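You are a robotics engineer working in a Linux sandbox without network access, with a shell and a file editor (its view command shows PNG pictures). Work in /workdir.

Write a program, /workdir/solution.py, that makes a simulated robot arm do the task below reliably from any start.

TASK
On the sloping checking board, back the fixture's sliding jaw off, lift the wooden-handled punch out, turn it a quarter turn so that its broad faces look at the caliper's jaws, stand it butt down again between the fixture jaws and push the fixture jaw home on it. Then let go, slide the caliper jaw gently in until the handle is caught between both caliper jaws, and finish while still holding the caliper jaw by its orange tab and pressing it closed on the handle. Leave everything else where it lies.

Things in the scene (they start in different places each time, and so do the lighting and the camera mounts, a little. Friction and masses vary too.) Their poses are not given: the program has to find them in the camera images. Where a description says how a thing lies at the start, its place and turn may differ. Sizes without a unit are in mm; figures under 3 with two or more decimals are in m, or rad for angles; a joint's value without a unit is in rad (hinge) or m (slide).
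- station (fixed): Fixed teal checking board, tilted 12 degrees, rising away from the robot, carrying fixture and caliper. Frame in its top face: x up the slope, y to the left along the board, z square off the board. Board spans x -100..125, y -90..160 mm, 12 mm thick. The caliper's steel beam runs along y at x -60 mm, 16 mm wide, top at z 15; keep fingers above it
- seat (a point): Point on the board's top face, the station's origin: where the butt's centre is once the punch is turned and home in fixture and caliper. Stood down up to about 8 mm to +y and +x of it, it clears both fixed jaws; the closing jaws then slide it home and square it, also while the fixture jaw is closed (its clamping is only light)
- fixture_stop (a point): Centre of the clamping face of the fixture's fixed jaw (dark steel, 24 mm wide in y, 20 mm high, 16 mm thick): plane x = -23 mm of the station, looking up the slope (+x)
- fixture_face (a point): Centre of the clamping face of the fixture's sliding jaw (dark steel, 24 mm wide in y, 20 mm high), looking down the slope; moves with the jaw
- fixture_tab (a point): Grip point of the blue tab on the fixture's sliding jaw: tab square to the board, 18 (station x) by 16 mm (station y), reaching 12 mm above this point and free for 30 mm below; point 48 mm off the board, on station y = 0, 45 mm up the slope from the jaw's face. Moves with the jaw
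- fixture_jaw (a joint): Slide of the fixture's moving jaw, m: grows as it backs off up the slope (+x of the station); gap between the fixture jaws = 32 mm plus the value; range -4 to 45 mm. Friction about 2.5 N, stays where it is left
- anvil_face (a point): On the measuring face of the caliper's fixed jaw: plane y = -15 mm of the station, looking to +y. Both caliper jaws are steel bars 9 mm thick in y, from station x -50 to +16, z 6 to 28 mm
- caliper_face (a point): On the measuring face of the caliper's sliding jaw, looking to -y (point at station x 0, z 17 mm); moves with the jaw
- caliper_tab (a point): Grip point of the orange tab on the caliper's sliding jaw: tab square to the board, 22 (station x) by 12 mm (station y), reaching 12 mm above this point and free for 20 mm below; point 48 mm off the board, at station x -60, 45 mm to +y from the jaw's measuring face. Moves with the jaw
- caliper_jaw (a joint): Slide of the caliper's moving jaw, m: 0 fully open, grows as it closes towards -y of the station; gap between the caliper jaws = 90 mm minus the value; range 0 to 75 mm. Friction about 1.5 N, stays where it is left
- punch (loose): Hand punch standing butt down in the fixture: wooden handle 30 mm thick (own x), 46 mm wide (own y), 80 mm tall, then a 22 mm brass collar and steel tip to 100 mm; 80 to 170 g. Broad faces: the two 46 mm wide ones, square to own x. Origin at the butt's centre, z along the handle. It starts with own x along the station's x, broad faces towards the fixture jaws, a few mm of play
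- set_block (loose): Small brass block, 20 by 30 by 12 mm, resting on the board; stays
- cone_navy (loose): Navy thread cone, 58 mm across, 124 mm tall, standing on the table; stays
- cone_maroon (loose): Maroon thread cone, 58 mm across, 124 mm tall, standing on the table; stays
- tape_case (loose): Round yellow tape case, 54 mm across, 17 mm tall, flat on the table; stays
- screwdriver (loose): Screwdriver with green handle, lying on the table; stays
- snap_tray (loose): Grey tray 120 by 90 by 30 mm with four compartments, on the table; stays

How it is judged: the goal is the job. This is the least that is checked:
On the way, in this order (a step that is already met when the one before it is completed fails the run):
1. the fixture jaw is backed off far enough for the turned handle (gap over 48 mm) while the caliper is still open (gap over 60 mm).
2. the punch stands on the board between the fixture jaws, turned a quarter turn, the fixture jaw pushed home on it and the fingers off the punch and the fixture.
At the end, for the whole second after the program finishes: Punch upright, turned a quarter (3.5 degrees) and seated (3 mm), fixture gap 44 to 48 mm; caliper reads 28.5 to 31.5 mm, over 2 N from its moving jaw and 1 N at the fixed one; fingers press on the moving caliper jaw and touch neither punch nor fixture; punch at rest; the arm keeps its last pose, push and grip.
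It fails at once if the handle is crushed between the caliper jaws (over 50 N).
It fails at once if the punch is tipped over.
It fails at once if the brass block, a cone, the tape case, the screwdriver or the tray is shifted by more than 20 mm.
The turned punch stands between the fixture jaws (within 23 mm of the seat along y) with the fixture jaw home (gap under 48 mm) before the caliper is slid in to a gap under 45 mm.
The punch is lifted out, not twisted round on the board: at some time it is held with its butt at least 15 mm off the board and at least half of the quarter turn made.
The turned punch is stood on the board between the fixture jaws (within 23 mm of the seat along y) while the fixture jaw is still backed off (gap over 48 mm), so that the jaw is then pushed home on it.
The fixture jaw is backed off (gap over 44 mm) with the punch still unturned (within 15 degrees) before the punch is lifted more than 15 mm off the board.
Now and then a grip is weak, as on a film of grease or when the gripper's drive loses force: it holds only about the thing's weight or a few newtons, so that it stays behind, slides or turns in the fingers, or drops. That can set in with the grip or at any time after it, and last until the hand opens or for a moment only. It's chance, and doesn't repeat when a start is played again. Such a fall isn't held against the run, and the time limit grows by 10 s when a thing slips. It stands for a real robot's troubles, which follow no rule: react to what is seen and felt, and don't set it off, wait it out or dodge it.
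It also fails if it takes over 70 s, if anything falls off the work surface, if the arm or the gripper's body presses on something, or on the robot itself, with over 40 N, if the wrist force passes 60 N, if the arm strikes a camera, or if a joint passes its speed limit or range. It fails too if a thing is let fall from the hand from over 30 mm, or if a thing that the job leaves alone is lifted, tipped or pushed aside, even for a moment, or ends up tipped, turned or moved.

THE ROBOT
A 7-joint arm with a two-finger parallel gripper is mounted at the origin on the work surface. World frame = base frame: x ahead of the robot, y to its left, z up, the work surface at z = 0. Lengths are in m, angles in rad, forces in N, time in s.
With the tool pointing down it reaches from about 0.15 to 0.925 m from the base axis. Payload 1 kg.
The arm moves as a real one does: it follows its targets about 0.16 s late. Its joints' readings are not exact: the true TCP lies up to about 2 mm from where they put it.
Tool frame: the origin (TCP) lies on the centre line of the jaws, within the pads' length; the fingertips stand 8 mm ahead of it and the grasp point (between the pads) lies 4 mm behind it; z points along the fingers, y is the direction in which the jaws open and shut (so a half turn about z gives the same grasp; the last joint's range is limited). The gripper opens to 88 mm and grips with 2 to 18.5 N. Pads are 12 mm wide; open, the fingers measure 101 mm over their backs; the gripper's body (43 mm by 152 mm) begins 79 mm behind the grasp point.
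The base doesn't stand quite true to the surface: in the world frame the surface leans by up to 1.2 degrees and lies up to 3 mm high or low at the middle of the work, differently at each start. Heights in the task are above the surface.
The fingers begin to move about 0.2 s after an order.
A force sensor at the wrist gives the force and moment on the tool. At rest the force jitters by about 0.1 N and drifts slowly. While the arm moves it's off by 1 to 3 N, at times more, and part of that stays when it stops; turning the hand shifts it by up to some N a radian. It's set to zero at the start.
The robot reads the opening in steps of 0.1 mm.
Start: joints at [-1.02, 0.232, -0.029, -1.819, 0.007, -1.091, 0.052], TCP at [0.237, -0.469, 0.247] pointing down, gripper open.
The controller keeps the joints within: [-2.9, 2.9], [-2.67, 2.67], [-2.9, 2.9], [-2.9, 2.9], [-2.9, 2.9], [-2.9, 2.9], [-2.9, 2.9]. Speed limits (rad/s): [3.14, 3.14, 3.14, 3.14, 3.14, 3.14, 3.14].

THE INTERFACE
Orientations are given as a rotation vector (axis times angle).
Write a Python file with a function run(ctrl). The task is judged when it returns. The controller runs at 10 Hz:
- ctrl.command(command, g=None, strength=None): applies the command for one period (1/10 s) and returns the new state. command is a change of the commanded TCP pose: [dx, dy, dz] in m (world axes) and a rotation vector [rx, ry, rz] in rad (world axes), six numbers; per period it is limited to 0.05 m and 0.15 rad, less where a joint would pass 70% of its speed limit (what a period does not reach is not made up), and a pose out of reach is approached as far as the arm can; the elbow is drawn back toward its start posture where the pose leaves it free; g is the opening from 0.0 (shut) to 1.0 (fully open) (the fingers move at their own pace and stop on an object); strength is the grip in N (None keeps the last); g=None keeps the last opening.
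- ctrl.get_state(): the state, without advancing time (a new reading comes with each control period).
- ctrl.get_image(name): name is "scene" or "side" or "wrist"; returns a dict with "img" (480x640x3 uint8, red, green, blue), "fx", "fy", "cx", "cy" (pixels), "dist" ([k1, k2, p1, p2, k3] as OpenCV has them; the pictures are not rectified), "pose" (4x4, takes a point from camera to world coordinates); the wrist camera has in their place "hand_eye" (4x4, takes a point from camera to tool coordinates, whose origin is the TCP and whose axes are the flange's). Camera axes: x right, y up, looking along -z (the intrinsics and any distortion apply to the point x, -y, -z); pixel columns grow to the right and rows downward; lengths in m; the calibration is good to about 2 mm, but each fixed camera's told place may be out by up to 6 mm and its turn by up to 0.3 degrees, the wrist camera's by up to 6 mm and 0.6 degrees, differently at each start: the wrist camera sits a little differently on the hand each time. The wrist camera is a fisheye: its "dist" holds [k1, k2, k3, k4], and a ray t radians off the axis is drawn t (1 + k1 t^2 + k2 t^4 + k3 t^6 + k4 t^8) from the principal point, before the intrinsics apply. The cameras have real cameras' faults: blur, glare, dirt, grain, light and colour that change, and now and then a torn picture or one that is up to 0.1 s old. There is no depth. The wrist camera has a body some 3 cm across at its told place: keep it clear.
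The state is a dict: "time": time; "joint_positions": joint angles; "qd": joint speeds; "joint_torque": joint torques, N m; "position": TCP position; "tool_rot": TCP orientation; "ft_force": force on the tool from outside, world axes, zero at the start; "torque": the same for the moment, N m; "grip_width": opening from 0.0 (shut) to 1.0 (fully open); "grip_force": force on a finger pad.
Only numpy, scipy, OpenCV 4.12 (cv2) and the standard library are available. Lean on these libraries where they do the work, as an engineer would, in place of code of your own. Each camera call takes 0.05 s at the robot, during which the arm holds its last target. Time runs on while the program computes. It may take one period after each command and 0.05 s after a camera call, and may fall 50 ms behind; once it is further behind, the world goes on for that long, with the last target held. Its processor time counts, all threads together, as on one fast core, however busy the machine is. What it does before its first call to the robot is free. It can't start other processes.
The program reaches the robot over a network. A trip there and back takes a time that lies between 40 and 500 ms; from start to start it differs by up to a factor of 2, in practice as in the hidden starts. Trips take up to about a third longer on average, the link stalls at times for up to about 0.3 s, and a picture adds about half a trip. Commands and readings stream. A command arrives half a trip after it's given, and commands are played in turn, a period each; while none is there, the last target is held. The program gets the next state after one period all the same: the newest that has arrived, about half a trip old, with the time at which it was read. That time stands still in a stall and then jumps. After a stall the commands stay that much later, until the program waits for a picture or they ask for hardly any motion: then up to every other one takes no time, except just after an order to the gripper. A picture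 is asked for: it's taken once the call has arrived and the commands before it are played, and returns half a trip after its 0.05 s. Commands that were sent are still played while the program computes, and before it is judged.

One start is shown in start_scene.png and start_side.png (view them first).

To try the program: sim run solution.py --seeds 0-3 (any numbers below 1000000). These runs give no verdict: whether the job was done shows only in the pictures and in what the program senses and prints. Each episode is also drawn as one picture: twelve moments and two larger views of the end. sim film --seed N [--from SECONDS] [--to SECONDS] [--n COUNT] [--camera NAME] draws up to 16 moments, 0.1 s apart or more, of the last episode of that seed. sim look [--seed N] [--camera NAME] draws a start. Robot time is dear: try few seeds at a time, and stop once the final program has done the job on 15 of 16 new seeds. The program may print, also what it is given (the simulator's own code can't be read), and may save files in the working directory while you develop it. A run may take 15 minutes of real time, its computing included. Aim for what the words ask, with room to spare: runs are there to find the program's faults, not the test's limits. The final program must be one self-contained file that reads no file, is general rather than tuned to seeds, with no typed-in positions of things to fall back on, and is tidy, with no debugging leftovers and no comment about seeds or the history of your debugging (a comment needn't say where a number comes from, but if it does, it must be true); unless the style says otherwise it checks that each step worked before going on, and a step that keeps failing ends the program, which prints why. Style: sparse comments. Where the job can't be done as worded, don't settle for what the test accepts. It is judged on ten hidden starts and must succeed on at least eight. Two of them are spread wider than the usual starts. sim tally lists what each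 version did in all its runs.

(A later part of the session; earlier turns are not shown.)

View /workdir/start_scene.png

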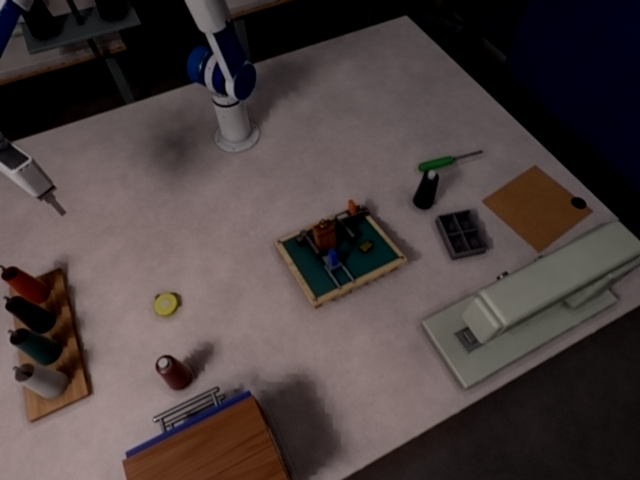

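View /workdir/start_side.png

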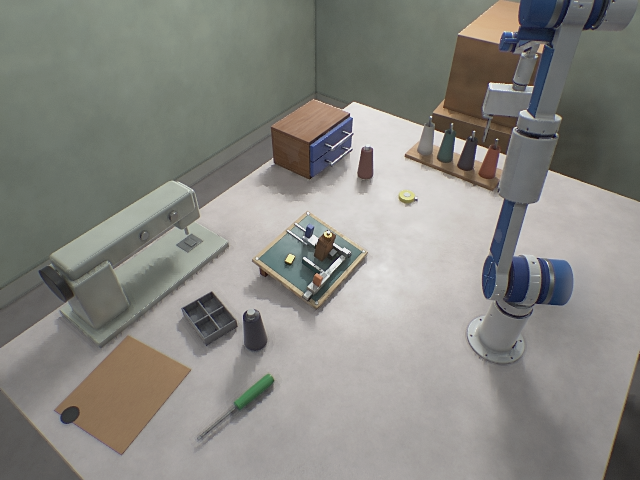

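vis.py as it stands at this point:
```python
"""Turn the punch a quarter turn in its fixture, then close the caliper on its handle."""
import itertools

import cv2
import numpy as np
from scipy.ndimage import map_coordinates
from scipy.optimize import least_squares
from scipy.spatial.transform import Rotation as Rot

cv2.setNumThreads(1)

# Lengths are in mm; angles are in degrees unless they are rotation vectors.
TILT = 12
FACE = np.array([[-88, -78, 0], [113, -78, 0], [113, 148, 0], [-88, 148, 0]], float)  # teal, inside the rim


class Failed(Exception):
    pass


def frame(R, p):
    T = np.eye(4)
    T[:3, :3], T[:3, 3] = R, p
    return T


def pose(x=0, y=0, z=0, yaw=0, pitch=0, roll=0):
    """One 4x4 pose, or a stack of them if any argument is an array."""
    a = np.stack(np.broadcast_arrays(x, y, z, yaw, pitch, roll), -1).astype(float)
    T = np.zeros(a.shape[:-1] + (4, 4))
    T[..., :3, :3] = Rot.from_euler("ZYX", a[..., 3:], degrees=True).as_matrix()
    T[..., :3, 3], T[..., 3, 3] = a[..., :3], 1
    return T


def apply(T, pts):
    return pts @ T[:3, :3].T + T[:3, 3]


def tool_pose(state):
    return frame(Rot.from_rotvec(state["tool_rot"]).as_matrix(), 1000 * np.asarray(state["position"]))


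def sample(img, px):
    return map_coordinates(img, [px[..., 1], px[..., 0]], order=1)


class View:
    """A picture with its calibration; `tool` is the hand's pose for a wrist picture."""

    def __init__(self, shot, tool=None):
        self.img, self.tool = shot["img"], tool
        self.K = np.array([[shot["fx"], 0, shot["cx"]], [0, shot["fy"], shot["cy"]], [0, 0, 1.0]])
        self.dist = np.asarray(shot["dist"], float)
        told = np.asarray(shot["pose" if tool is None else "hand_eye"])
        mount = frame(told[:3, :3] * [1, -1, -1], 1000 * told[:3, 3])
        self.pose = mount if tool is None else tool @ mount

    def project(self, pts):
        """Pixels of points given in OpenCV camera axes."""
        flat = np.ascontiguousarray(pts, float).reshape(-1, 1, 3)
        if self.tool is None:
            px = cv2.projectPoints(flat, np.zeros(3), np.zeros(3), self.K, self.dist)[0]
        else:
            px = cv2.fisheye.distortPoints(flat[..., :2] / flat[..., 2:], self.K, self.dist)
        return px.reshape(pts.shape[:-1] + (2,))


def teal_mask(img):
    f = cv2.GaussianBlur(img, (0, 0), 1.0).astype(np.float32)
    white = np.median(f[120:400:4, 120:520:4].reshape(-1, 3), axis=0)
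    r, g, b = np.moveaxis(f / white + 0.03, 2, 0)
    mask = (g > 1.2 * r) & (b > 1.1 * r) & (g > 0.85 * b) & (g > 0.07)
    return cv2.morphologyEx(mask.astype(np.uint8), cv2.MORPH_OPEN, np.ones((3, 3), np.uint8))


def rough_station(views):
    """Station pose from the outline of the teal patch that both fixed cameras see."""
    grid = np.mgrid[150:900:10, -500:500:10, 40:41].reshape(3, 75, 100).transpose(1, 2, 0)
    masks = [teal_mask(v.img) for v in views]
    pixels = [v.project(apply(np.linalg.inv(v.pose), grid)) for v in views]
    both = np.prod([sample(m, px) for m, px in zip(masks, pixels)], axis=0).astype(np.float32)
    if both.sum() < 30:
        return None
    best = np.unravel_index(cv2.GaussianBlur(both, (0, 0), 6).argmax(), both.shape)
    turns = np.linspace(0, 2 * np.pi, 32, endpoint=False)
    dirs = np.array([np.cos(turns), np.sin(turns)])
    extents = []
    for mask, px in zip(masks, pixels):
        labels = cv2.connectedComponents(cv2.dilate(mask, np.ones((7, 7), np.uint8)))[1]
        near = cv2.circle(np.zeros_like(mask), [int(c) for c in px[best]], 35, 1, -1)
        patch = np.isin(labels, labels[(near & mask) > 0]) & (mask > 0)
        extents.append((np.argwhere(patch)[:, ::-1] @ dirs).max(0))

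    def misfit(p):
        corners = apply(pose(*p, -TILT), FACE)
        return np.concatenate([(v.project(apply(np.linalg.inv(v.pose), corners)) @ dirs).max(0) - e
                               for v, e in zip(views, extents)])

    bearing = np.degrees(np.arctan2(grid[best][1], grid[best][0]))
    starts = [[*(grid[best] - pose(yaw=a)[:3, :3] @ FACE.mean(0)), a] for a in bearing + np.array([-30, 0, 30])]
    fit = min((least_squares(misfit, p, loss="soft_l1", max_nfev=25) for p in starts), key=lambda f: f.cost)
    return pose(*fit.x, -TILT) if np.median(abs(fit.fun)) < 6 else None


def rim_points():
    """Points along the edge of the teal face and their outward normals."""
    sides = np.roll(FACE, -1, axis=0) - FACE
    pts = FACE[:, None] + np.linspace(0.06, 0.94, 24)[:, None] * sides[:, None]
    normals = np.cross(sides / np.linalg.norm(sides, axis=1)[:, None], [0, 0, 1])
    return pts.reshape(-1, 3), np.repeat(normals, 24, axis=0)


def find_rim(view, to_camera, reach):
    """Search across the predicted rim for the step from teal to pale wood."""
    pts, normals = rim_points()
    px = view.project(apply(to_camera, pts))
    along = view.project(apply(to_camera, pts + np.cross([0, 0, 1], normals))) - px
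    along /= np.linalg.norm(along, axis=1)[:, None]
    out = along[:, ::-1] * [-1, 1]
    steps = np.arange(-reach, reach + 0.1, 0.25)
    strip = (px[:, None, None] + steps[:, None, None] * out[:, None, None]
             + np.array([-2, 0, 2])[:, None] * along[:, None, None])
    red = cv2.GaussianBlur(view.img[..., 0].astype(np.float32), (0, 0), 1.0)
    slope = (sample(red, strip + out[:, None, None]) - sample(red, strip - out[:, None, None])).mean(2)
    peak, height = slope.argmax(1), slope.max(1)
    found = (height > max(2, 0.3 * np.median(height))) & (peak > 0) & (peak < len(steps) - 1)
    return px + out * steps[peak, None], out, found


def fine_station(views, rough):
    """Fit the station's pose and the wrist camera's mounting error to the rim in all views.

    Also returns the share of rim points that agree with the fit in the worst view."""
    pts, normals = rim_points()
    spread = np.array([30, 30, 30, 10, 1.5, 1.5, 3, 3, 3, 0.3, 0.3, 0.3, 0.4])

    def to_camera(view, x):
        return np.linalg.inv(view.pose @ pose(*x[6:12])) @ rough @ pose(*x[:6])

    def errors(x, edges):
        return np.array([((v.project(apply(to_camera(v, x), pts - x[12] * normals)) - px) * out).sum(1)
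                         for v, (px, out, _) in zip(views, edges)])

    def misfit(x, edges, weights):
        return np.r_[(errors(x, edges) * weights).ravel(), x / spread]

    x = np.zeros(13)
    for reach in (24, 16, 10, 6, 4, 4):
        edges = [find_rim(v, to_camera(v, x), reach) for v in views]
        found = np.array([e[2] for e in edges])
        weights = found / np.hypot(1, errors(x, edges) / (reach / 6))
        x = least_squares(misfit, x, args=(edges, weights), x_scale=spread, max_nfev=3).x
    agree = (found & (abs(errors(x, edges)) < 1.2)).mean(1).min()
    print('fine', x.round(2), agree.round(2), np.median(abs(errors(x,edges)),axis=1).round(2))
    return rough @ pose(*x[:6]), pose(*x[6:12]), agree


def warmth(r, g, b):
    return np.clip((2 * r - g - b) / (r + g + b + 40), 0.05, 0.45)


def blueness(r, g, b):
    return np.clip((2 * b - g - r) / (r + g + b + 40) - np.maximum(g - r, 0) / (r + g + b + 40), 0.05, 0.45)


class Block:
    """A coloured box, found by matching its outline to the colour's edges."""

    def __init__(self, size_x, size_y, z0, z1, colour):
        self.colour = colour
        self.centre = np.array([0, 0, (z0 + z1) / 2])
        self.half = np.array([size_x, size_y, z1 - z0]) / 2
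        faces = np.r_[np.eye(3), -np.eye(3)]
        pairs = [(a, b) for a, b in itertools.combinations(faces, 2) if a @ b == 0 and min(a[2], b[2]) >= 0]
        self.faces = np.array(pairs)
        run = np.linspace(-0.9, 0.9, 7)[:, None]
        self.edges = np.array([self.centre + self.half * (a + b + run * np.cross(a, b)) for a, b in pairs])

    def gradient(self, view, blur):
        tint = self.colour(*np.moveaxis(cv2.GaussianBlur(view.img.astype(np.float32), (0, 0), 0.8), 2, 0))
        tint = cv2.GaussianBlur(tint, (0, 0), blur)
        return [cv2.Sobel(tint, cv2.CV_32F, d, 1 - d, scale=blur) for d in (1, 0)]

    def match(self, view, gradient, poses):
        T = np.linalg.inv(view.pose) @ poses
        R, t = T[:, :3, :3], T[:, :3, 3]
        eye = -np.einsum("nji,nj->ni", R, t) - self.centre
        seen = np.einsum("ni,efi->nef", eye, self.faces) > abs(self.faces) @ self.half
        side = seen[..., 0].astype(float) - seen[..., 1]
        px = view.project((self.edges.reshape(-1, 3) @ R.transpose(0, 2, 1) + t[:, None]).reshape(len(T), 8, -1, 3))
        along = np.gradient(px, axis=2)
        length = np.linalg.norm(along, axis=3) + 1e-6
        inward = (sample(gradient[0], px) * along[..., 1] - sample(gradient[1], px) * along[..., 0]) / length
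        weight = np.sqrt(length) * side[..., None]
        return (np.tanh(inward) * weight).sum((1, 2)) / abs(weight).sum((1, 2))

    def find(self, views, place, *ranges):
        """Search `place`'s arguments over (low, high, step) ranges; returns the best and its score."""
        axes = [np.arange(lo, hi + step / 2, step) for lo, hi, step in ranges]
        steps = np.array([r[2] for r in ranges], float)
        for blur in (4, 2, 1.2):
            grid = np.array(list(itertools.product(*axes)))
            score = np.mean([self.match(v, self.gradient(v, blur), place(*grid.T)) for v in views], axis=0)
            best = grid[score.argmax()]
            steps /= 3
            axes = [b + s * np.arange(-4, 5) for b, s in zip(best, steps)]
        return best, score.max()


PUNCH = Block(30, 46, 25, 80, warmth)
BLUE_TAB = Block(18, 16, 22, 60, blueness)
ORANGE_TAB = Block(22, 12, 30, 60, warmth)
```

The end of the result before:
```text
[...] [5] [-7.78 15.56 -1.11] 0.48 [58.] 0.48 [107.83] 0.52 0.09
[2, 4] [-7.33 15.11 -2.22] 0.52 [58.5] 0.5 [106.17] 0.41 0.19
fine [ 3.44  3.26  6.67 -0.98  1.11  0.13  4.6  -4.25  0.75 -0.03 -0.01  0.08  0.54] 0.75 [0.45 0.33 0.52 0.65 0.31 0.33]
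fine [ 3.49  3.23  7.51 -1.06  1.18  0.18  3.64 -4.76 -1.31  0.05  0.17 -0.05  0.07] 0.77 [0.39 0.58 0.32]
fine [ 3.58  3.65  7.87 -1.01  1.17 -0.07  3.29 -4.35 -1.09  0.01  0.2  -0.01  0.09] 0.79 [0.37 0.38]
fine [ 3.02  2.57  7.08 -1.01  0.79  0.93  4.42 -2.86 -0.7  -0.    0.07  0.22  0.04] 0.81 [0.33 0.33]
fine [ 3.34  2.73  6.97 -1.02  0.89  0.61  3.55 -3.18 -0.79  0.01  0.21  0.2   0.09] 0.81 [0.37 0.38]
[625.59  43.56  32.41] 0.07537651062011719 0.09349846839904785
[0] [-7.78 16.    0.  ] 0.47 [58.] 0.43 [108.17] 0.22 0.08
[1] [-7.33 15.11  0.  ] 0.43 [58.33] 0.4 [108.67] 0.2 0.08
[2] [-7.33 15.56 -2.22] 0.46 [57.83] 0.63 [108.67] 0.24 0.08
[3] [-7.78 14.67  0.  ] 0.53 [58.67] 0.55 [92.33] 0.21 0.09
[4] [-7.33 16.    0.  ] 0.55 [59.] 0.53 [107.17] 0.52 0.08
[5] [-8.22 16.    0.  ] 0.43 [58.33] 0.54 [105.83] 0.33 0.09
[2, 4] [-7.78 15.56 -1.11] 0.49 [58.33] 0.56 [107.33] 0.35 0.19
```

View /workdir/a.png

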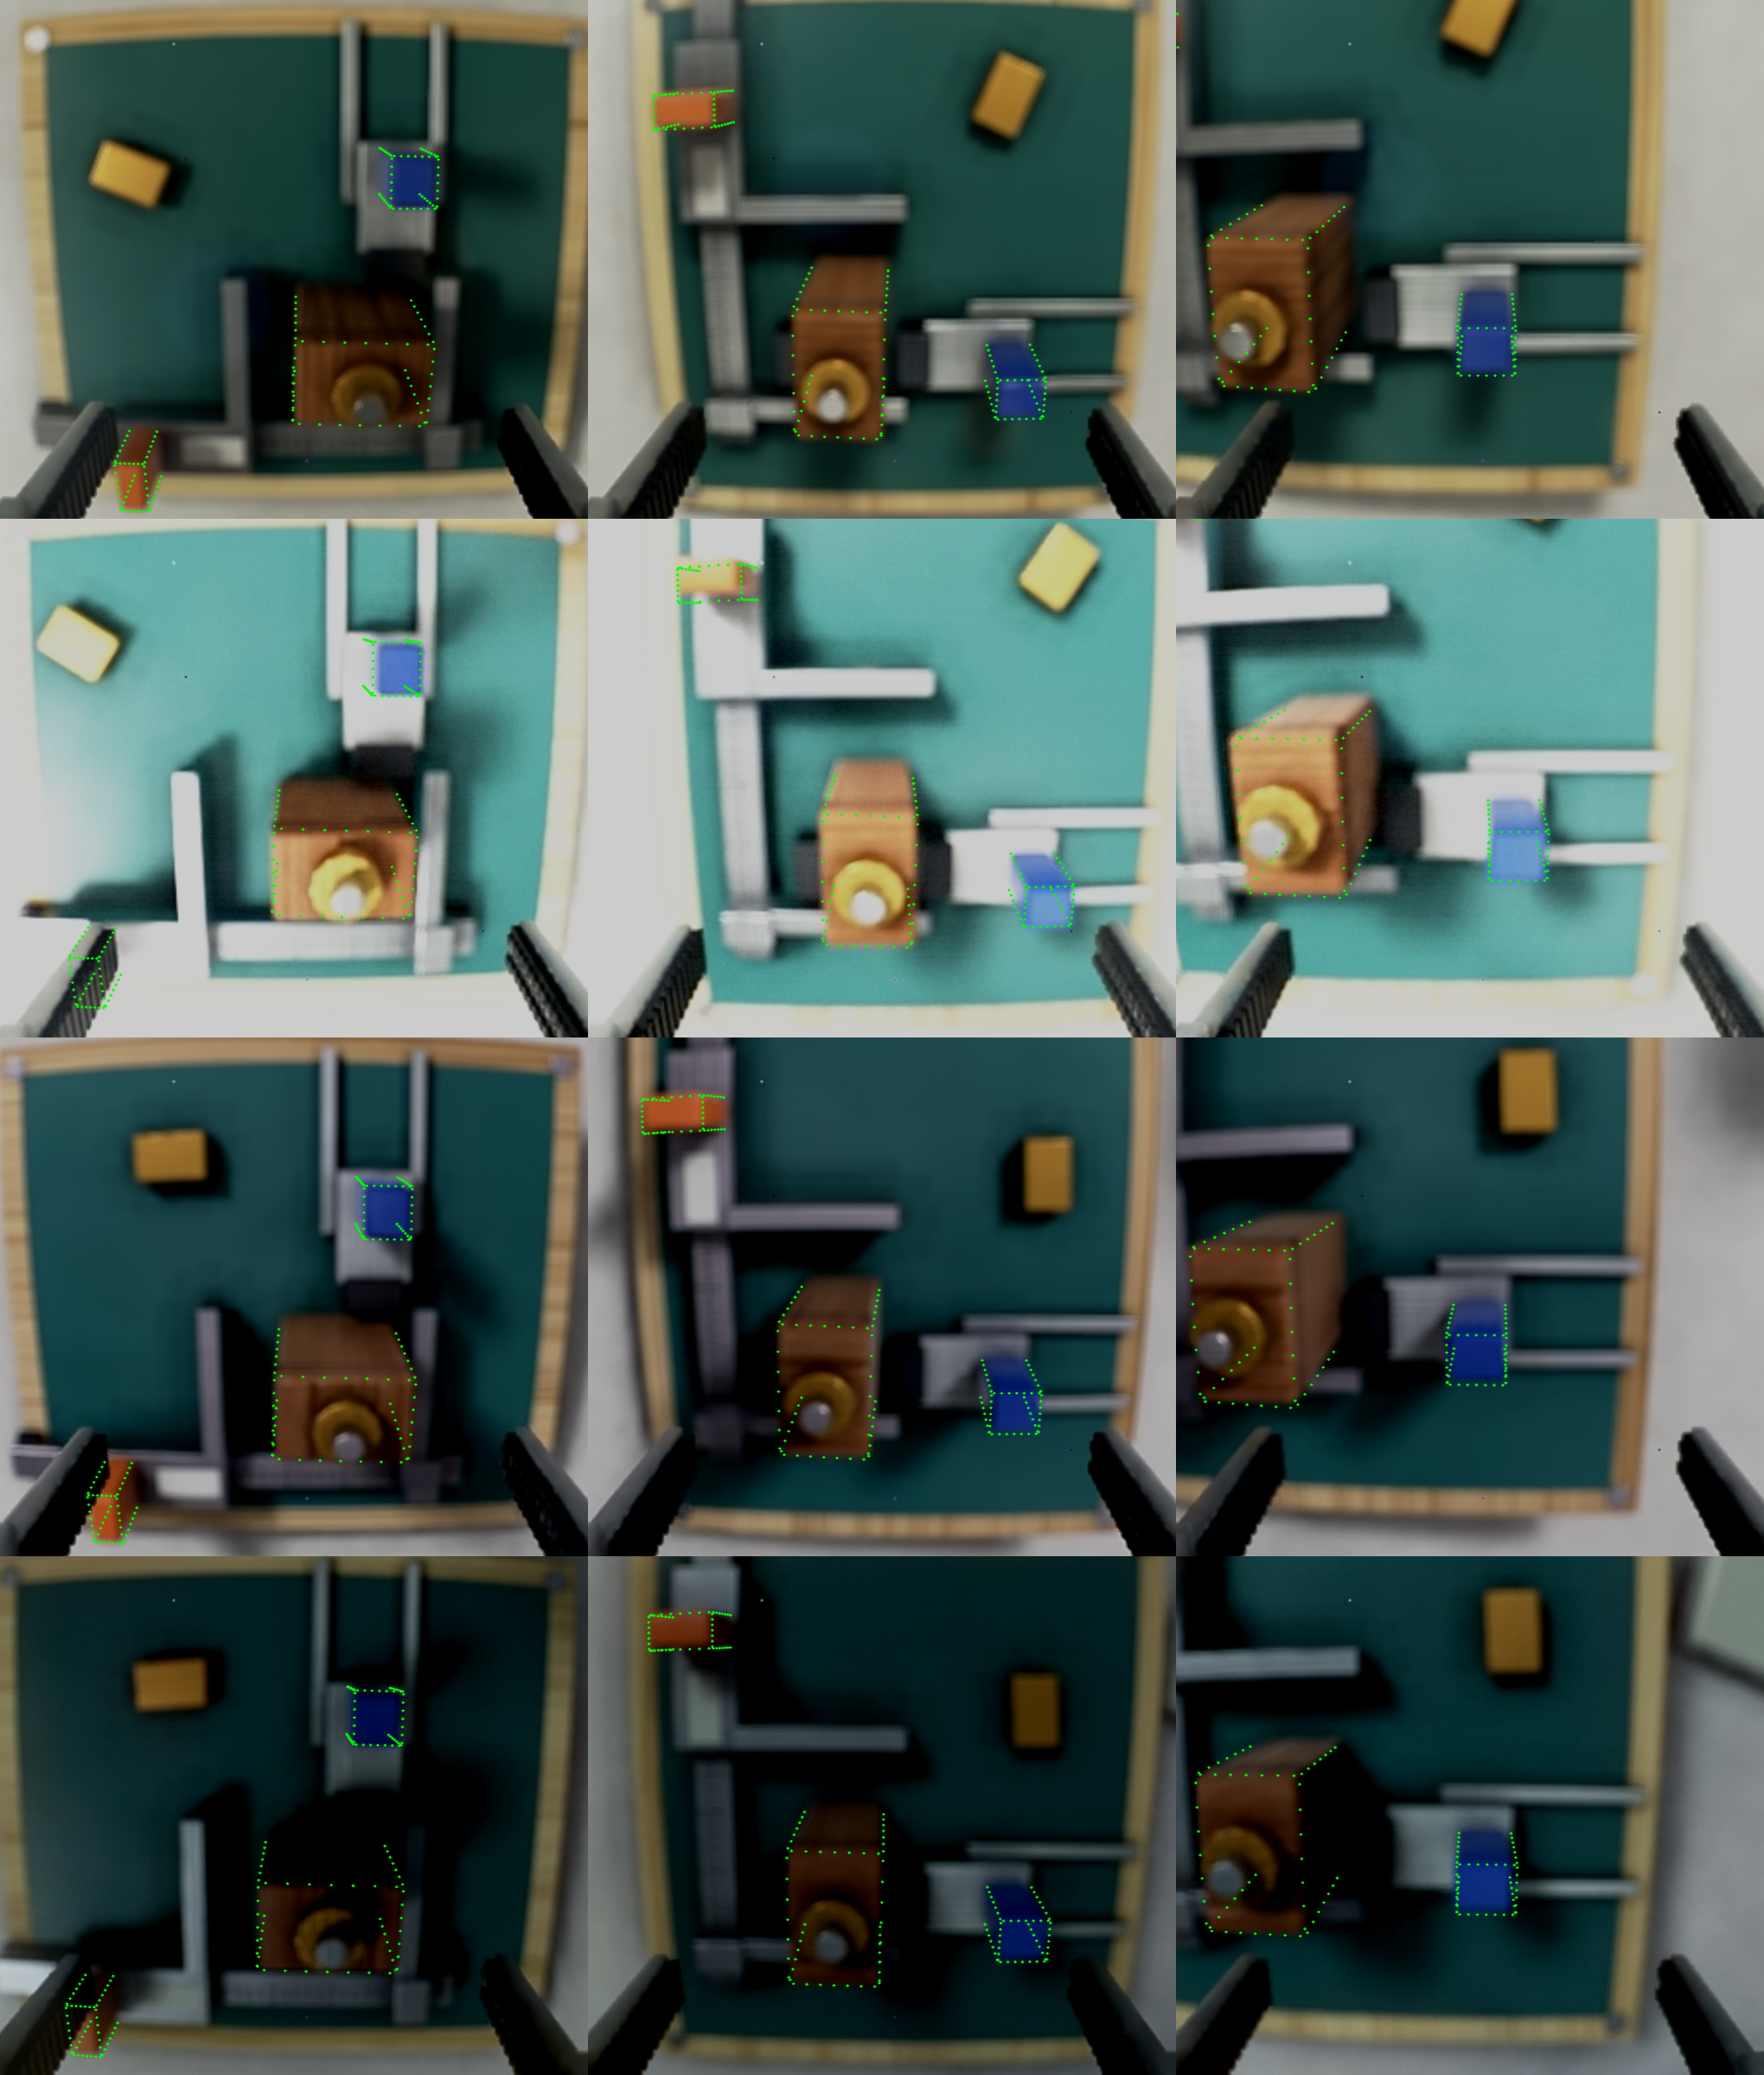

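```bash
cd /workdir; cat > t2.py <<'E'
from vis import *
import pickle,glob
np.set_printoptions(suppress=True,precision=2,linewidth=170)
d=pickle.load(open(sorted(glob.glob('data/v_*'))[0],'rb'))
for c,s in d['log'][15:70]:
    print(round(s['time'],2),c[:3,3]*1000,(s['position']-c[:3,3])*1000,np.degrees(Rot.from_matrix(tool_pose(s)[:3,:3]@c[:3,:3].T).magnitude()).round(2),abs(s['qd']).max().round(3),s['ft_force'])
E
python3 t2.py
```

View /workdir/pics/film_8_1.png

```text
1.85 [412.43 -99.42 236.64] [-25.39 -56.06   2.28] 4.4 1.09 [ 0.36  0.01 -0.78]
1.96 [424.13 -74.82 236.01] [-24.41 -54.08   2.24] 4.23 1.12 [-1.27 -0.35  0.46]
2.05 [435.84 -50.21 235.38] [-25.41 -56.21   2.45] 4.4 1.144 [ 0.37 -1.15  0.25]
2.15 [447.55 -25.61 234.74] [-25.54 -56.26   3.13] 4.38 1.166 [-0.43 -0.65 -0.52]
2.26 [459.26  -1.   234.11] [-25.79 -54.25   2.27] 4.24 1.187 [-0.4  -0.23  0.13]
2.36 [470.97  23.6  233.48] [-25.93 -54.43   2.18] 4.25 1.201 [-0.43  0.59 -0.09]
2.45 [478.77  40.   233.06] [-22.96 -48.4    2.09] 3.74 1.203 [-0.89 -0.49 -0.25]
2.55 [482.68  48.2  232.84] [-15.91 -33.28   1.71] 2.62 0.998 [-1.18 -0.51  0.89]
2.65 [482.68  48.2  232.84] [ -7.79 -15.42   1.18] 1.28 0.663 [ 0.02  0.45 -0.73]
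2.75 [482.68  48.2  232.84] [-3.23 -4.11  0.79] 0.64 0.286 [ 0.08  0.93 -0.91]
2.85 [482.68  48.2  232.84] [-1.53 -0.48  0.68] 0.31 0.175 [-0.51  0.14 -0.12]
2.96 [482.68  48.2  232.84] [-0.83 -0.42  0.6 ] 0.08 0.162 [-0.39 -0.27 -0.11]
3.06 [482.68  48.2  232.84] [-0.49 -0.47  0.54] 0.06 0.153 [-0.47 -0.48  0.09]
3.16 [482.68  48.2  232.84] [-0.29 -0.42  0.47] 0.08 0.146 [-0.12 -0.31  0.06]
3.4 [483.79  47.91 227.41] [-1.19 -0.03  5.83] 0.08 0.041 [-0.25 -0.47 -0.07]
3.51 [486.03  47.33 216.54] [-2.7   0.99 15.78] 0.07 0.08 [ 0.15 -0.18  0.67]
3.6 [489.38  46.45 200.24] [-3.88  1.74 28.43] 0.22 0.174 [-0.28 -0.36  0.94]
3.7 [491.62  45.86 189.37] [-4.21  1.57 29.09] 0.19 0.296 [-0.11 -1.13  0.8 ]
3.8 [492.73  45.57 183.94] [-3.58  0.92 20.48] 0.04 0.291 [0.05 0.55 1.22]
3.9 [492.73  45.57 183.94] [-2.01  0.25  8.97] 0.14 0.206 [-0.45  0.13  0.39]
4.0 [492.73  45.57 183.94] [-0.94 -0.06  2.64] 0.16 0.122 [ 0.27  0.39 -0.11]
4.1 [492.73  45.57 183.94] [-0.41 -0.12  0.85] 0.1 0.114 [ 0.07 -0.6   0.02]
4.2 [492.73  45.57 183.94] [-0.71 -0.3   0.25] 0.11 0.11 [-0.3  -0.36  0.34]
4.31 [492.73  45.57 183.94] [-0.95 -0.33 -0.02] 0.12 0.105 [-0.02 -0.38  0.21]
4.41 [492.73  45.57 183.94] [-0.55 -0.23  0.2 ] 0.08 0.102 [-0.11 -0.35  0.44]
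4.66 [492.74  45.77 184.13] [-0.17 -0.36  0.14] 1.76 0.028 [ 0.14 -0.1   0.59]
4.75 [492.76  46.17 184.51] [-0.15 -0.59 -0.2 ] 4.77 0.184 [ 0.16 -0.14  0.29]
4.86 [492.8   46.77 185.09] [ 0.   -1.02 -0.53] 8.08 0.46 [ 0.64 -0.26 -0.46]
4.95 [492.83  47.37 185.66] [ 0.13 -1.27 -0.83] 10.24 0.707 [-0.35 -0.21 -0.45]
5.05 [492.86  47.97 186.24] [ 0.09 -1.56 -1.2 ] 11.0 0.839 [-0.93 -0.09 -0.31]
5.15 [492.89  48.57 186.81] [ 0.01 -2.19 -1.6 ] 11.32 0.885 [-0.74 -0.98 -0.35]
5.25 [492.92  49.17 187.39] [-0.07 -2.86 -1.99] 11.48 0.901 [0.41 0.2  0.26]
5.35 [492.95  49.77 187.96] [-0.12 -2.98 -2.22] 11.53 0.906 [-0.09  0.08 -0.4 ]
5.45 [492.98  50.37 188.54] [-0.1  -2.99 -2.22] 11.54 0.908 [-0.26 -0.58 -0.12]
5.56 [493.01  50.97 189.12] [-0.09 -3.01 -2.16] 11.11 0.909 [-1.22  0.67  0.45]
5.66 [493.04  51.57 189.69] [-0.09 -2.95 -2.16] 11.13 0.878 [-0.29 -0.17 -0.61]
5.75 [493.07  52.17 190.27] [-0.09 -3.01 -2.23] 11.78 0.876 [ 0.53 -0.67  0.06]
5.85 [493.1   52.77 190.84] [-0.1  -3.03 -2.26] 11.91 0.896 [-0.47 -0.95  0.21]
5.96 [493.13  53.37 191.42] [-0.09 -2.98 -2.21] 11.52 0.906 [-0.87  0.45 -0.52]
6.05 [493.17  53.97 191.99] [-0.09 -3.03 -2.26] 11.98 0.91 [-1.14  0.36  1.1 ]
6.15 [493.2   54.57 192.57] [-0.08 -3.03 -2.26] 11.98 0.911 [-0.16  0.93 -0.13]
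6.26 [493.23  55.17 193.14] [-0.07 -2.99 -2.21] 11.54 0.912 [ 0.15 -1.37  0.3 ]
6.36 [493.25  55.57 193.53] [-0.05 -2.81 -2.02] 9.77 0.902 [-0.66  0.91 -0.28]
6.45 [493.26  55.77 193.72] [-0.01 -2.37 -1.7 ] 7.09 0.759 [ 0.61 -0.01  0.72]
6.56 [493.26  55.77 193.72] [ 0.09 -0.72 -1.25] 3.05 0.49 [ 0.96 -0.14 -0.48]
6.66 [493.26  55.77 193.72] [ 0.11 -0.07 -0.83] 1.06 0.219 [-0.41 -0.27 -0.21]
6.75 [493.26  55.77 193.72] [ 0.05 -0.13 -0.4 ] 0.38 0.093 [ 0.52  0.33 -0.11]
6.85 [493.26  55.77 193.72] [ 0.03 -0.16  0.09] 0.13 0.086 [ 0.38 -0.09  0.25]
6.96 [493.26  55.77 193.72] [ 0.03 -0.11  0.62] 0.1 0.083 [0.32 0.41 0.09]
7.05 [493.26  55.77 193.72] [ 0.04 -0.09  0.98] 0.13 0.08 [ 0.02 -0.07  0.09]
7.3 [490.1   56.6  193.03] [ 3.1  -0.95  1.26] 1.26 0.023 [0.06 0.19 0.15]
7.41 [483.8   58.25 191.64] [10.05 -2.03  2.52] 3.48 0.162 [0.05 0.14 0.22]
7.5 [474.33  60.73 189.56] [17.07 -4.17  3.57] 6.33 0.401 [ 0.61  0.1  -0.  ]
7.6 [464.87  63.21 187.48] [21.1  -5.9   4.38] 7.88 0.849 [ 0.83 -0.31  0.97]
7.7 [455.41  65.69 185.4 ] [22.25 -7.22  4.78] 8.43 1.309 [ 0.18  0.63 -0.32]
```

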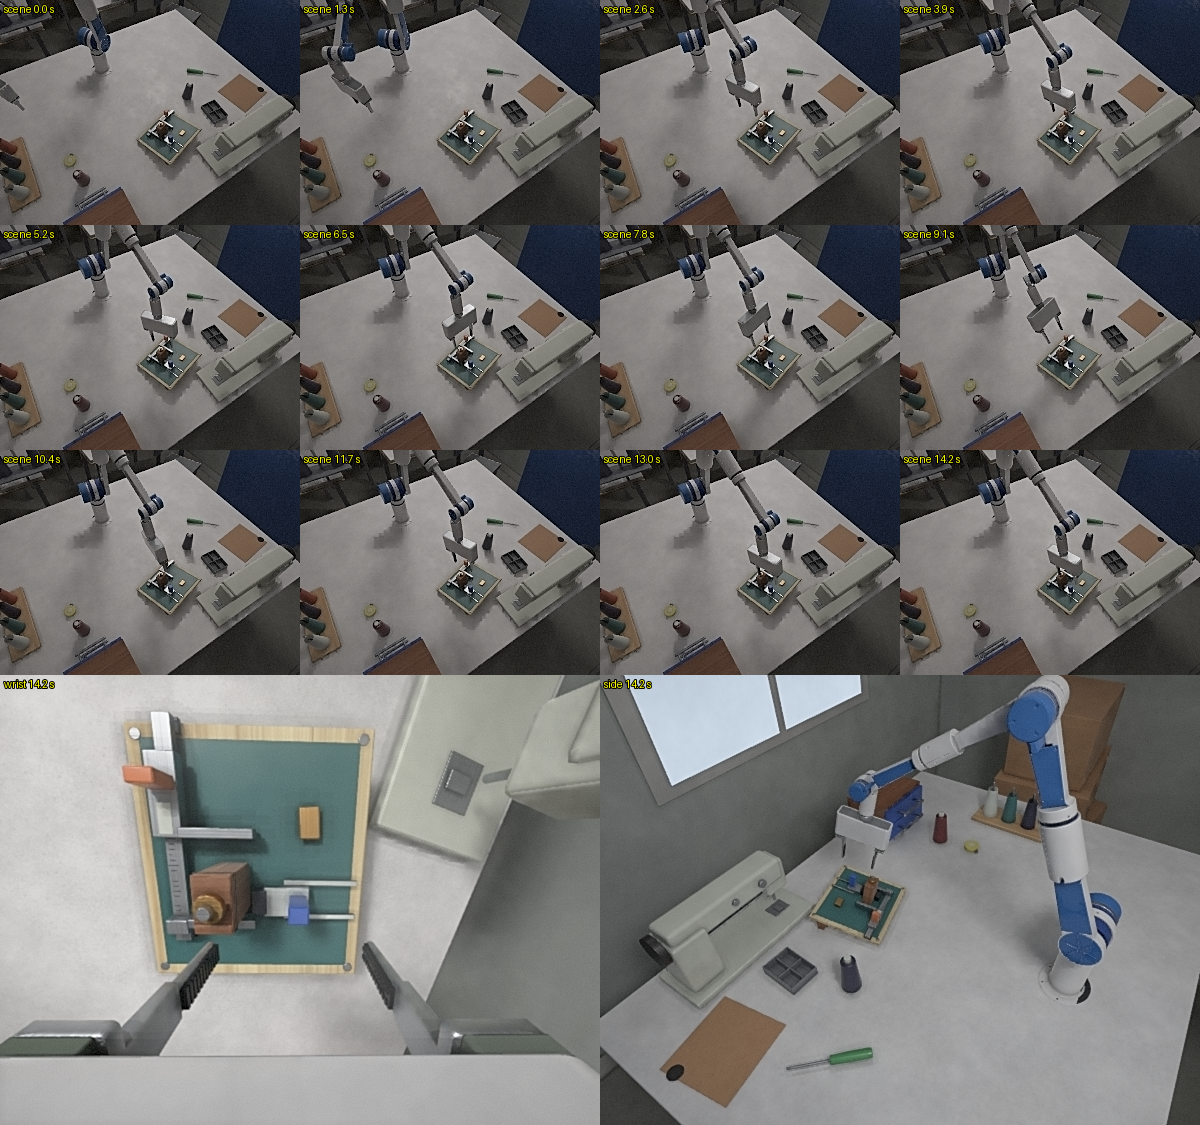

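```bash
cd /workdir; python3 - <<'E'
s=open('vis.py').read()
s=s[:s.index('def warmth')]
s=s.replace("    print('fine', x.round(2), agree.round(2), np.median(abs(errors(x,edges)),axis=1).round(2))\n","")
s=s.replace('''  # teal, inside the rim
''','''  # teal, inside the rim
BLUE_HOME, BLUE_BACK = 68, 93  # station x of the fixture's tab
ORANGE_X, ORANGE_HOME = -60, 60  # station x and y of the caliper's tab
GRIP_Z, TRAVEL_Z, LIFT = 50, 128, 24
TURN_AT, STAND_AT = (10, 21), (4, 4)
GRIP_FORCE, HOME_FORCE, PRESS_FORCE, KNOCK_FORCE = 18, 7, 10, 12
TRIES = 4
''')
s+='''def warmth(r, g, b):
    return np.clip((2 * r - g - b) / (r + g + b + 40), 0.05, 0.45)


def blueness(r, g, b):
    return np.clip((2 * b - g - np.maximum(g, r) - np.maximum(r - g, 0)) / (r + g + b + 40), 0.05, 0.45)


def paleness(r, g, b):
    return 0.25 * np.log(r + 20)


class Block:
    """A box whose outline is matched to the edges of a colour measure."""

    def __init__(self, low, high, colour):
        self.colour = colour
        self.centre, self.half = np.add(high, low) / 2, np.subtract(high, low) / 2
        normals = np.r_[np.eye(3), -np.eye(3)[:2]]
        self.faces = np.array([(a, b) for a, b in itertools.combinations(normals, 2) if a @ b == 0])
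        run = np.linspace(-0.9, 0.9, 7)[:, None]
        self.edges = np.array([self.centre + self.half * (a + b + run * np.cross(a, b)) for a, b in self.faces])

    def match(self, view, poses, blur):
        tint = self.colour(*cv2.split(cv2.GaussianBlur(view.img.astype(np.float32), (0, 0), 0.8)))
        tint = cv2.GaussianBlur(tint, (0, 0), blur)
        gx, gy = (cv2.Sobel(tint, cv2.CV_32F, d, 1 - d, scale=blur) for d in (1, 0))
        T = np.linalg.inv(view.pose) @ poses
        R, t = T[:, :3, :3], T[:, :3, 3]
        eye = -np.einsum("nji,nj->ni", R, t) - self.centre
        seen = np.einsum("ni,efi->nef", eye, self.faces) > abs(self.faces) @ self.half
        outline = seen[..., 0].astype(float) - seen[..., 1]
        px = view.project(self.edges @ R.transpose(0, 2, 1)[:, None] + t[:, None, None])
        along = np.gradient(px, axis=2)
        length = np.linalg.norm(along, axis=3) + 1e-6
        across = (sample(gx, px) * along[..., 1] - sample(gy, px) * along[..., 0]) / length
        weight = np.sqrt(length) * outline[..., None]
        return (np.tanh(across) * weight).sum((1, 2)) / abs(weight).sum((1, 2))


PUNCH = [Block((-15, -23, 25), (15, 23, 80), warmth)]
FIXTURE = [Block((-9, -8, 22), (9, 8, 60), blueness)]
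CALIPER = [Block((-11, -6, 30), (11, 6, 60), warmth), Block((12, -45, 20), (76, -36, 28), paleness)]


def search(blocks, views, place, *ranges):
    """The arguments of `place`, each within (low, high, step), that fit the views best, and their score."""
    axes = [np.arange(low, high + step / 2, step) for low, high, step in ranges]
    steps = np.array([r[2] for r in ranges], float)
    for blur in (4, 2, 1.2):
        grid = np.array(list(itertools.product(*axes)))
        poses = place(*grid.T)
        score = np.mean([b.match(v, poses, blur) for b in blocks for v in views], axis=0)
        best = grid[score.argmax()]
        steps /= 3
        axes = [b + s * np.arange(-4, 5) for b, s in zip(best, steps)]
    return best, score.max()


def find_punch(views):
    return search(PUNCH, views, lambda x, y, a: pose(x, y, 0, a), (-14, 30, 4), (-4, 44, 4), (-130, 40, 10))


def find_fixture(views):
    return search(FIXTURE, views, pose, (49, 100, 1.5))


def find_caliper(views):
    return search(CALIPER, views, lambda y: pose(ORANGE_X, y), (44, 121, 1.5))


class Arm:
    """Moves the grasp point in the station's frame, fingers square to the board."""

    def __init__(self, ctrl, station):
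        self.ctrl, self.station = ctrl, station
        self.state = ctrl.get_state()
        self.target = tool_pose(self.state)

    def tool_at(self, x, y, z, yaw):
        return self.station @ pose(x, y, z - 4, yaw, 0, 180)

    def where(self, tool=None):
        """(x, y, z, yaw) of the hand as measured, or of a given tool pose."""
        T = np.linalg.inv(self.station) @ (tool_pose(self.state) if tool is None else tool)
        return np.r_[T[:3, 3] + [0, 0, 4], np.degrees(np.arctan2(T[1, 0], T[0, 0]))]

    def force(self):
        return self.station[:3, :3].T @ self.state["ft_force"]

    def width(self):
        return 88 * self.state["grip_width"]

    def send(self, T, width=None):
        turn = Rot.from_matrix(T[:3, :3] @ self.target[:3, :3].T).as_rotvec()
        step = np.r_[(T[:3, 3] - self.target[:3, 3]) / 1000, turn]
        self.state = self.ctrl.command(step, None if width is None else width / 88, GRIP_FORCE)
        self.target = T

    def hold(self, periods):
        """Stay put; returns the mean force felt."""
        felt = []
        for _ in range(periods):
            self.send(self.target)
            felt.append(self.force())
        return np.mean(felt, axis=0)

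    def settle(self):
        """Wait until fresh readings show the hand at rest."""
        self.hold(2)
        for _ in range(20):
            before, then = self.where(), self.state["time"]
            self.hold(1)
            if self.state["time"] > then and abs(self.where() - before).max() < 0.6:
                return

    def move(self, x, y, z, yaw, speed=220, spin=80, width=None, guard=None):
        """Straight move with eased ends; stops and returns False if the force changes by more than `guard`."""
        start, goal, rest = self.target, self.tool_at(x, y, z, yaw), self.force()
        shift = goal[:3, 3] - start[:3, 3]
        turn = Rot.from_matrix(goal[:3, :3] @ start[:3, :3].T).as_rotvec()
        seconds = max(np.linalg.norm(shift) / speed, np.degrees(np.linalg.norm(turn)) / spin, 0.1)
        pace = np.convolve(np.ones(int(np.ceil(10 * seconds))), np.ones(3))
        for u in np.cumsum(pace) / pace.sum():
            self.send(frame(Rot.from_rotvec(u * turn).as_matrix() @ start[:3, :3], start[:3, 3] + u * shift), width)
            if guard and np.linalg.norm(self.force() - rest) > guard:
                self.send(self.tool_at(*self.where()))
                return False
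        return True

    def nudge(self, shift):
        self.send(frame(self.target[:3, :3], self.target[:3, 3] + self.station[:3, :3] @ shift))

    def creep(self, direction, distance, force, rest):
        """Inch along `direction` until it resists with `force`; False if it never does."""
        direction, gone = np.array(direction, float), 0
        while gone < distance:
            felt = (rest - self.force()) @ direction
            if felt > force:
                if (rest - self.hold(2)) @ direction > force:
                    return True
                continue
            step = 0.7 if felt < 0.6 * force else 0.3
            self.nudge(step * direction)
            gone += step
        return False

    def fingers(self, width):
        """Open or close, and wait for the fingers to stop."""
        self.send(self.target, width)
        self.hold(3)
        for _ in range(20):
            before, then = self.width(), self.state["time"]
            self.hold(1)
            if self.state["time"] > then and abs(self.width() - before) < 0.3:
                break
        return self.width()

    def rise(self):
        x, y, _, yaw = self.where(self.target)
        self.move(x, y, TRAVEL_Z, yaw)

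    def picture(self):
        shot = self.ctrl.get_image("wrist")
        self.state = self.ctrl.get_state()
        return View(shot, tool_pose(self.state))

    def hover(self, x, y, z, yaw, speed=220):
        """Bring the wrist camera over (x, y) with the fingers open."""
        back = pose(yaw=yaw)[:2, 0] * 69
        self.move(x - back[0], y - back[1], z, yaw, speed, width=88)
        self.settle()
        self.target = tool_pose(self.state)


class Job:
    def __init__(self, ctrl):
        for _ in range(TRIES):
            station = rough_station([View(ctrl.get_image(name)) for name in ("scene", "side")])
            if station is not None:
                break
        else:
            raise Failed("the fixed cameras do not show the board")
        self.arm = Arm(ctrl, station)
        self.mount_error = np.eye(4)

    def placed(self, view):
        view.pose = np.linalg.inv(self.arm.station) @ view.pose @ self.mount_error
        return view

    def survey(self):
        arm = self.arm
        for _ in range(TRIES):
            views = []
            for yaw in (0, 90):
                arm.hover(25, 50, 160, yaw, speed=330)
                views.append(arm.picture())
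            station, self.mount_error, agreement = fine_station(views, arm.station)
            if agreement > 0.55:
                arm.station = station
                views = [self.placed(v) for v in views]
                (self.blue,), blue_score = find_fixture(views)
                (self.orange,), orange_score = find_caliper(views[1:])
                if min(blue_score, orange_score) > 0.12:
                    return
        raise Failed("the wrist camera does not show the board and its tabs clearly")

    def see(self, finder, what, least=0.2):
        for _ in range(TRIES):
            found, score = finder([self.placed(self.arm.picture())])
            if score > least:
                return found
        raise Failed(f"cannot see {what}")

    def inspect(self, yaw):
        self.arm.hover(10, 12, TRAVEL_Z, yaw)
        self.punch = self.see(find_punch, "the punch standing on the board")
        (self.blue,) = self.see(find_fixture, "the fixture's tab", 0.1)

    def grasp(self, x, y, yaw, size):
        """Come down around a thing `size` thick and close on it; comes away empty if that fails."""
        arm = self.arm
        arm.move(x, y, TRAVEL_Z, yaw, width=size + 22)
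        arm.settle()
        if arm.move(x, y, GRIP_Z, yaw, speed=110, guard=KNOCK_FORCE):
            arm.settle()
            self.rest = arm.hold(2)
            if abs(arm.fingers(0) - size) < 3:
                return True
        self.release(size)
        return False

    def release(self, size):
        self.arm.fingers(size + 20)
        self.arm.rise()

    def back_off_fixture(self):
        for _ in range(TRIES):
            if self.grasp(self.blue, 0, 90, 18):
                self.arm.move(BLUE_BACK, 0, GRIP_Z, 90, speed=45, guard=KNOCK_FORCE)
                self.arm.settle()
                self.release(18)
            self.inspect(90)
            if self.blue > BLUE_BACK - 4:
                return
        raise Failed("the fixture jaw will not back off")

    def seat_in_hand(self):
        """How far the punch sits along the pads and down the fingers from a true grip."""
        def finder(views):
            x, y, z, yaw = self.arm.where()
            hand = pose(x, y, z - GRIP_Z, yaw - 90)
            return search(PUNCH, views, lambda along, down: hand @ pose(0, along, -down), (-12, 12, 3), (-12, 36, 3))

        self.arm.settle()
        return self.see(finder, "the punch between the fingers", 0.1)

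    def carry(self):
        """Lift the gripped punch, turn it and stand it down; False if it slipped on the way."""
        arm = self.arm
        x, y, z, yaw = arm.where(arm.target)
        gripped = self.seat_in_hand()
        turn_at = TURN_AT[0], min(TURN_AT[1], (self.orange - 60) / 2)
        for leg in ([(x, y, z + LIFT, yaw)], [(*turn_at, z + LIFT, yaw), (*turn_at, z + LIFT, 0)]):
            clear = all(arm.move(*point, speed=60, spin=60, guard=KNOCK_FORCE) for point in leg)
            along, down = self.seat_in_hand() - gripped
            if not clear or abs(along) > 4 or abs(down) > 5:
                print(f"the punch moved in the fingers ({along:.0f} mm across, {down:.0f} mm down); setting it down")
                self.set_down(z + np.clip(down, 0, LIFT))
                return False
        arm.move(*STAND_AT, z + 12, 0, speed=50, guard=KNOCK_FORCE)
        self.set_down(z + max(down, 0))
        return True

    def set_down(self, touch_z):
        arm = self.arm
        x, y, z, yaw = arm.where(arm.target)
        if z > touch_z + 3:
            arm.move(x, y, touch_z + 3, yaw, speed=40, guard=5)
        arm.settle()
        arm.creep((0, 0, -1), 6, 2.5, self.rest)
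        self.release(30)

    def turn_punch(self):
        carried = False
        for _ in range(TRIES):
            x, y, yaw = self.punch
            if self.grasp(x, y, yaw + 90, 30):
                carried |= self.carry()
            self.inspect(90)
            x, y, yaw = self.punch
            if carried and -2.5 < x < 11 and -2.5 < y < 10 and abs(yaw + 90) < 9:
                return
        raise Failed("the punch could not be stood turned between the fixture jaws")

    def close_fixture(self):
        arm = self.arm
        for _ in range(TRIES):
            home = False
            if self.grasp(self.blue, 0, 90, 18):
                near = min(self.blue, BLUE_HOME + max(self.punch[0], 0) + 2)
                arm.move(near, 0, GRIP_Z, 90, speed=40, guard=KNOCK_FORCE)
                home = arm.creep((-1, 0, 0), near - BLUE_HOME + 8, HOME_FORCE, self.rest)
                self.release(18)
            self.inspect(90)
            if home and self.blue < BLUE_HOME + 2:
                return
        raise Failed("the fixture jaw will not go home on the punch")

    def close_caliper(self):
        arm = self.arm
        for _ in range(TRIES):
            if self.grasp(ORANGE_X, self.orange, 0, 12):
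                near = min(self.orange, ORANGE_HOME + max(self.punch[1], 0) + 3)
                arm.move(ORANGE_X, near, GRIP_Z, 0, speed=35, guard=KNOCK_FORCE)
                pressed = arm.creep((0, -1, 0), near - ORANGE_HOME + 10, PRESS_FORCE, self.rest)
                if pressed and abs(arm.where()[1] - ORANGE_HOME) < 4 and arm.width() < 14:
                    return
                self.release(12)
            arm.hover(-30, 70, TRAVEL_Z, 90)
            (self.orange,) = self.see(find_caliper, "the caliper's tab", 0.1)
        raise Failed("the caliper jaw will not close on the handle")


def run(ctrl):
    try:
        job = Job(ctrl)
        job.survey()
        job.back_off_fixture()
        job.turn_punch()
        job.close_fixture()
        job.close_caliper()
        print("done: the caliper is held closed on the handle")
    except Failed as reason:
        print("stopped:", reason)
'''
open('solution.py','w').write(s)
E
cat > dbg.py <<'E'

import pickle as _pk, time as _tm
np.set_printoptions(suppress=True,precision=1,linewidth=170)
_L={'steps':[],'pics':[],'search':[]}; _C=[None]
def _t(): return '%5.1f'%_C[0].get_state()['time']
def _wrap(obj,name,post):
    f=obj[name] if isinstance(obj,dict) else getattr(obj,name)
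    def g(*a,**k):
        r=f(*a,**k); post(a,k,r); return r
    obj.__setitem__(name,g) if isinstance(obj,dict) else setattr(obj,name,g)
_G=globals()
def _s(a,k,r):
    nm={id(PUNCH):'punch',id(FIXTURE):'blue',id(CALIPER):'orange'}.get(id(a[0]),'?')
    print(_t(),' see',nm,r[0],round(r[1],2)); _L['search'].append((_t(),nm,[dict(v.__dict__) for v in a[1]],a[2](*r[0]),r))
_wrap(_G,'search',_s)
_wrap(_G,'fine_station',lambda a,k,r:(print(_t(),'station',r[0][:3,3],Rot.from_matrix(r[0][:3,:3]).as_euler('ZYX',degrees=True),'cam',r[1][:3,3],'agree',round(r[2],2)),_L.__setitem__('survey',([dict(v.__dict__) for v in a[0]],a[1]))))
_wrap(Arm,'send',lambda a,k,r:_L['steps'].append(np.r_[a[0].state['time'],a[0].where(a[0].target),a[0].where(),a[0].force(),a[0].width(),a[0].state['grip_force']]))
_wrap(Arm,'creep',lambda a,k,r:print(_t(),' creep',a[1],r,'at',a[0].where(),'F',a[0].force()-a[4],'w',round(a[0].width(),1)))
_wrap(Arm,'move',lambda a,k,r:r or print(_t(),' GUARD',a[1:],a[0].where(),a[0].force()))
_wrap(Job,'grasp',lambda a,k,r:print(_t(),'grasp',np.array(a[1:]),r,'F',a[0].arm.force()-getattr(a[0],'rest',0),'w',round(a[0].arm.width(),1),round(a[0].arm.state['grip_force'],1)))
_run=run
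def run(ctrl):
    _C[0]=ctrl
    try: _run(ctrl)
    finally:
        n='data/run_%d.pkl'%(_tm.time()*1000%1e9); print(_t(),n); _pk.dump(_L,open(n,'wb'))
E
cat > go.sh <<'E'
cat solution.py dbg.py > dev.py; sim run dev.py --seeds $1
E
sh go.sh 0-1
```

```text
seed 0: ran (43.95 s, 0.43 s of it while the program computed)
  peaks (forces smoothed over 0.04 s; joint_speed as a share of its limit): {'wrist_N': 15.19, 'joint_speed': 0.54}
  printed:
      4.7 station [516.1 -64.1  34.2] [-16.8 -11.6   0.6] cam [-1.3 -4.  -1.1] agree 0.78
      4.7  see blue [57.7] 0.24
      4.8  see orange [119.5] 0.18
      7.9 grasp [57.7  0.  90.  18. ] True F [-0.7  0.1  0.5] w 17.9 18.0
     11.8  see punch [-6.9 19.1  0. ] 0.41
     11.9  see blue [93.5] 0.25
     15.2 grasp [-6.9 19.1 90.  30. ] True F [-0.4  0.1  0.5] w 29.8 18.0
     15.7  see punch [ 1.3 -4.3] 0.25
     16.8  see punch [ 1.  -3.7] 0.29
     19.5  see punch [ 0.  -2.3] 0.32
     21.8  creep (0, 0, -1) False at [ 3.7  3.6 50.7 -0. ] F [-0.5  2.5 -1.3] w 29.8
     25.5  see punch [  4.2   4.  -90. ] 0.47
     25.6  see blue [93.7] 0.25
     29.2 grasp [93.7  0.  90.  18. ] True F [-0.6  0.   0. ] w 17.9 18.0
     31.6  creep (-1, 0, 0) True at [68.1 -0.4 49.6 90.1] F [ 9.5 -0.6 -9.5] w 17.9
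     34.1  see punch [  0.7   4.  -90. ] 0.47
     34.2  see blue [69.8] 0.36
     38.4 grasp [-60.  119.5   0.   12. ] True F [-0.3 -0.9  3. ] w 11.9 18.0
     42.6  creep (0, -1, 0) True at [-60.7  59.8  49.9   0.4] F [ -2.1  10.3 -10.8] w 11.9
    done: the caliper is held closed on the handle
     42.6 data/run_219572103.pkl
seed 1: ran (57.53 s, 0.64 s of it while the program computed)
  peaks (forces smoothed over 0.04 s; joint_speed as a share of its limit): {'wrist_N': 13.29, 'joint_speed': 0.43}
  printed:
      5.1 station [624.8  43.5  32.2] [ 15.5 -11.5   0.7] cam [ 3.2 -3.2 -0.8] agree 0.72
      5.1  see blue [59.5] 0.57
      5.2  see orange [107.3] 0.37
      8.3 grasp [59.5  0.  90.  18. ] True F [-0.9  0.4  1.2] w 17.9 18.0
     12.2  see punch [-6.9 15.1 -2.2] 0.58
     12.3  see blue [92.5] 0.59
     15.5 grasp [-6.9 15.1 87.8 30. ] True F [ 1.2 -0.2 -0.9] w 29.9 17.9
     16.0  see punch [-7.3  7. ] 0.38
     17.1  see punch [-7.3  7.3] 0.36
     19.9  see punch [-4.   3.7] 0.27
     22.5  creep (0, 0, -1) True at [ 3.7  3.8 50.1 -0. ] F [-3.4  1.2 12.2] w 29.8
     25.8  see punch [  2.4   4.4 -88.9] 0.57
     26.0  see blue [92.5] 0.6
     29.5 grasp [92.5  0.  90.  18. ] True F [ 0.4  0.2 -0.2] w 17.9 18.0
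     31.7  creep (-1, 0, 0) True at [69.1  0.4 49.5 90.2] F [ 9.5 -0.9 -4.2] w 18.0
     34.4  see punch [  0.7   4.  -90. ] 0.58
     34.6  see blue [70.3] 0.52
     37.8 grasp [70.3  0.  90.  18. ] True F [-0.  -0.3  2. ] w 17.9 18.0
     39.1  creep (-1, 0, 0) True at [69.2 -0.  50.1 90.1] F [ 8.8 -1.6 -4.6] w 18.0
     41.6  see punch [  0.7   4.4 -90. ] 0.57
     41.8  see blue [70.3] 0.51
     45.0 grasp [70.3  0.  90.  18. ] True F [-0.1 -0.2  2.2] w 17.9 18.0
     46.3  creep (-1, 0, 0) True at [69.2  0.  50.1 90.1] F [ 8.8 -3.1 -3.4] w 18.0
     48.8  see punch [  0.7   4.4 -90. ] 0.58
     49.0  see blue [70.3] 0.52
     52.1 grasp [70.3  0.  90.  18. ] True F [-0.2 -0.   2.2] w 17.9 18.0
     53.5  creep (-1, 0, 0) True at [69.2  0.1 50.1 90.1] F [ 8.7 -2.1 -3.6] w 18.0
     56.1  see punch [  0.7   4.4 -90. ] 0.58
     56.2  see blue [70.3] 0.52
    stopped: the fixture jaw will not go home on the punch
     56.2 data/run_219583798.pkl
seed 0 drawn, picture: /workdir/pics/film_10_0.png
seed 1 drawn, picture: /workdir/pics/film_10_1.png
2 run
```

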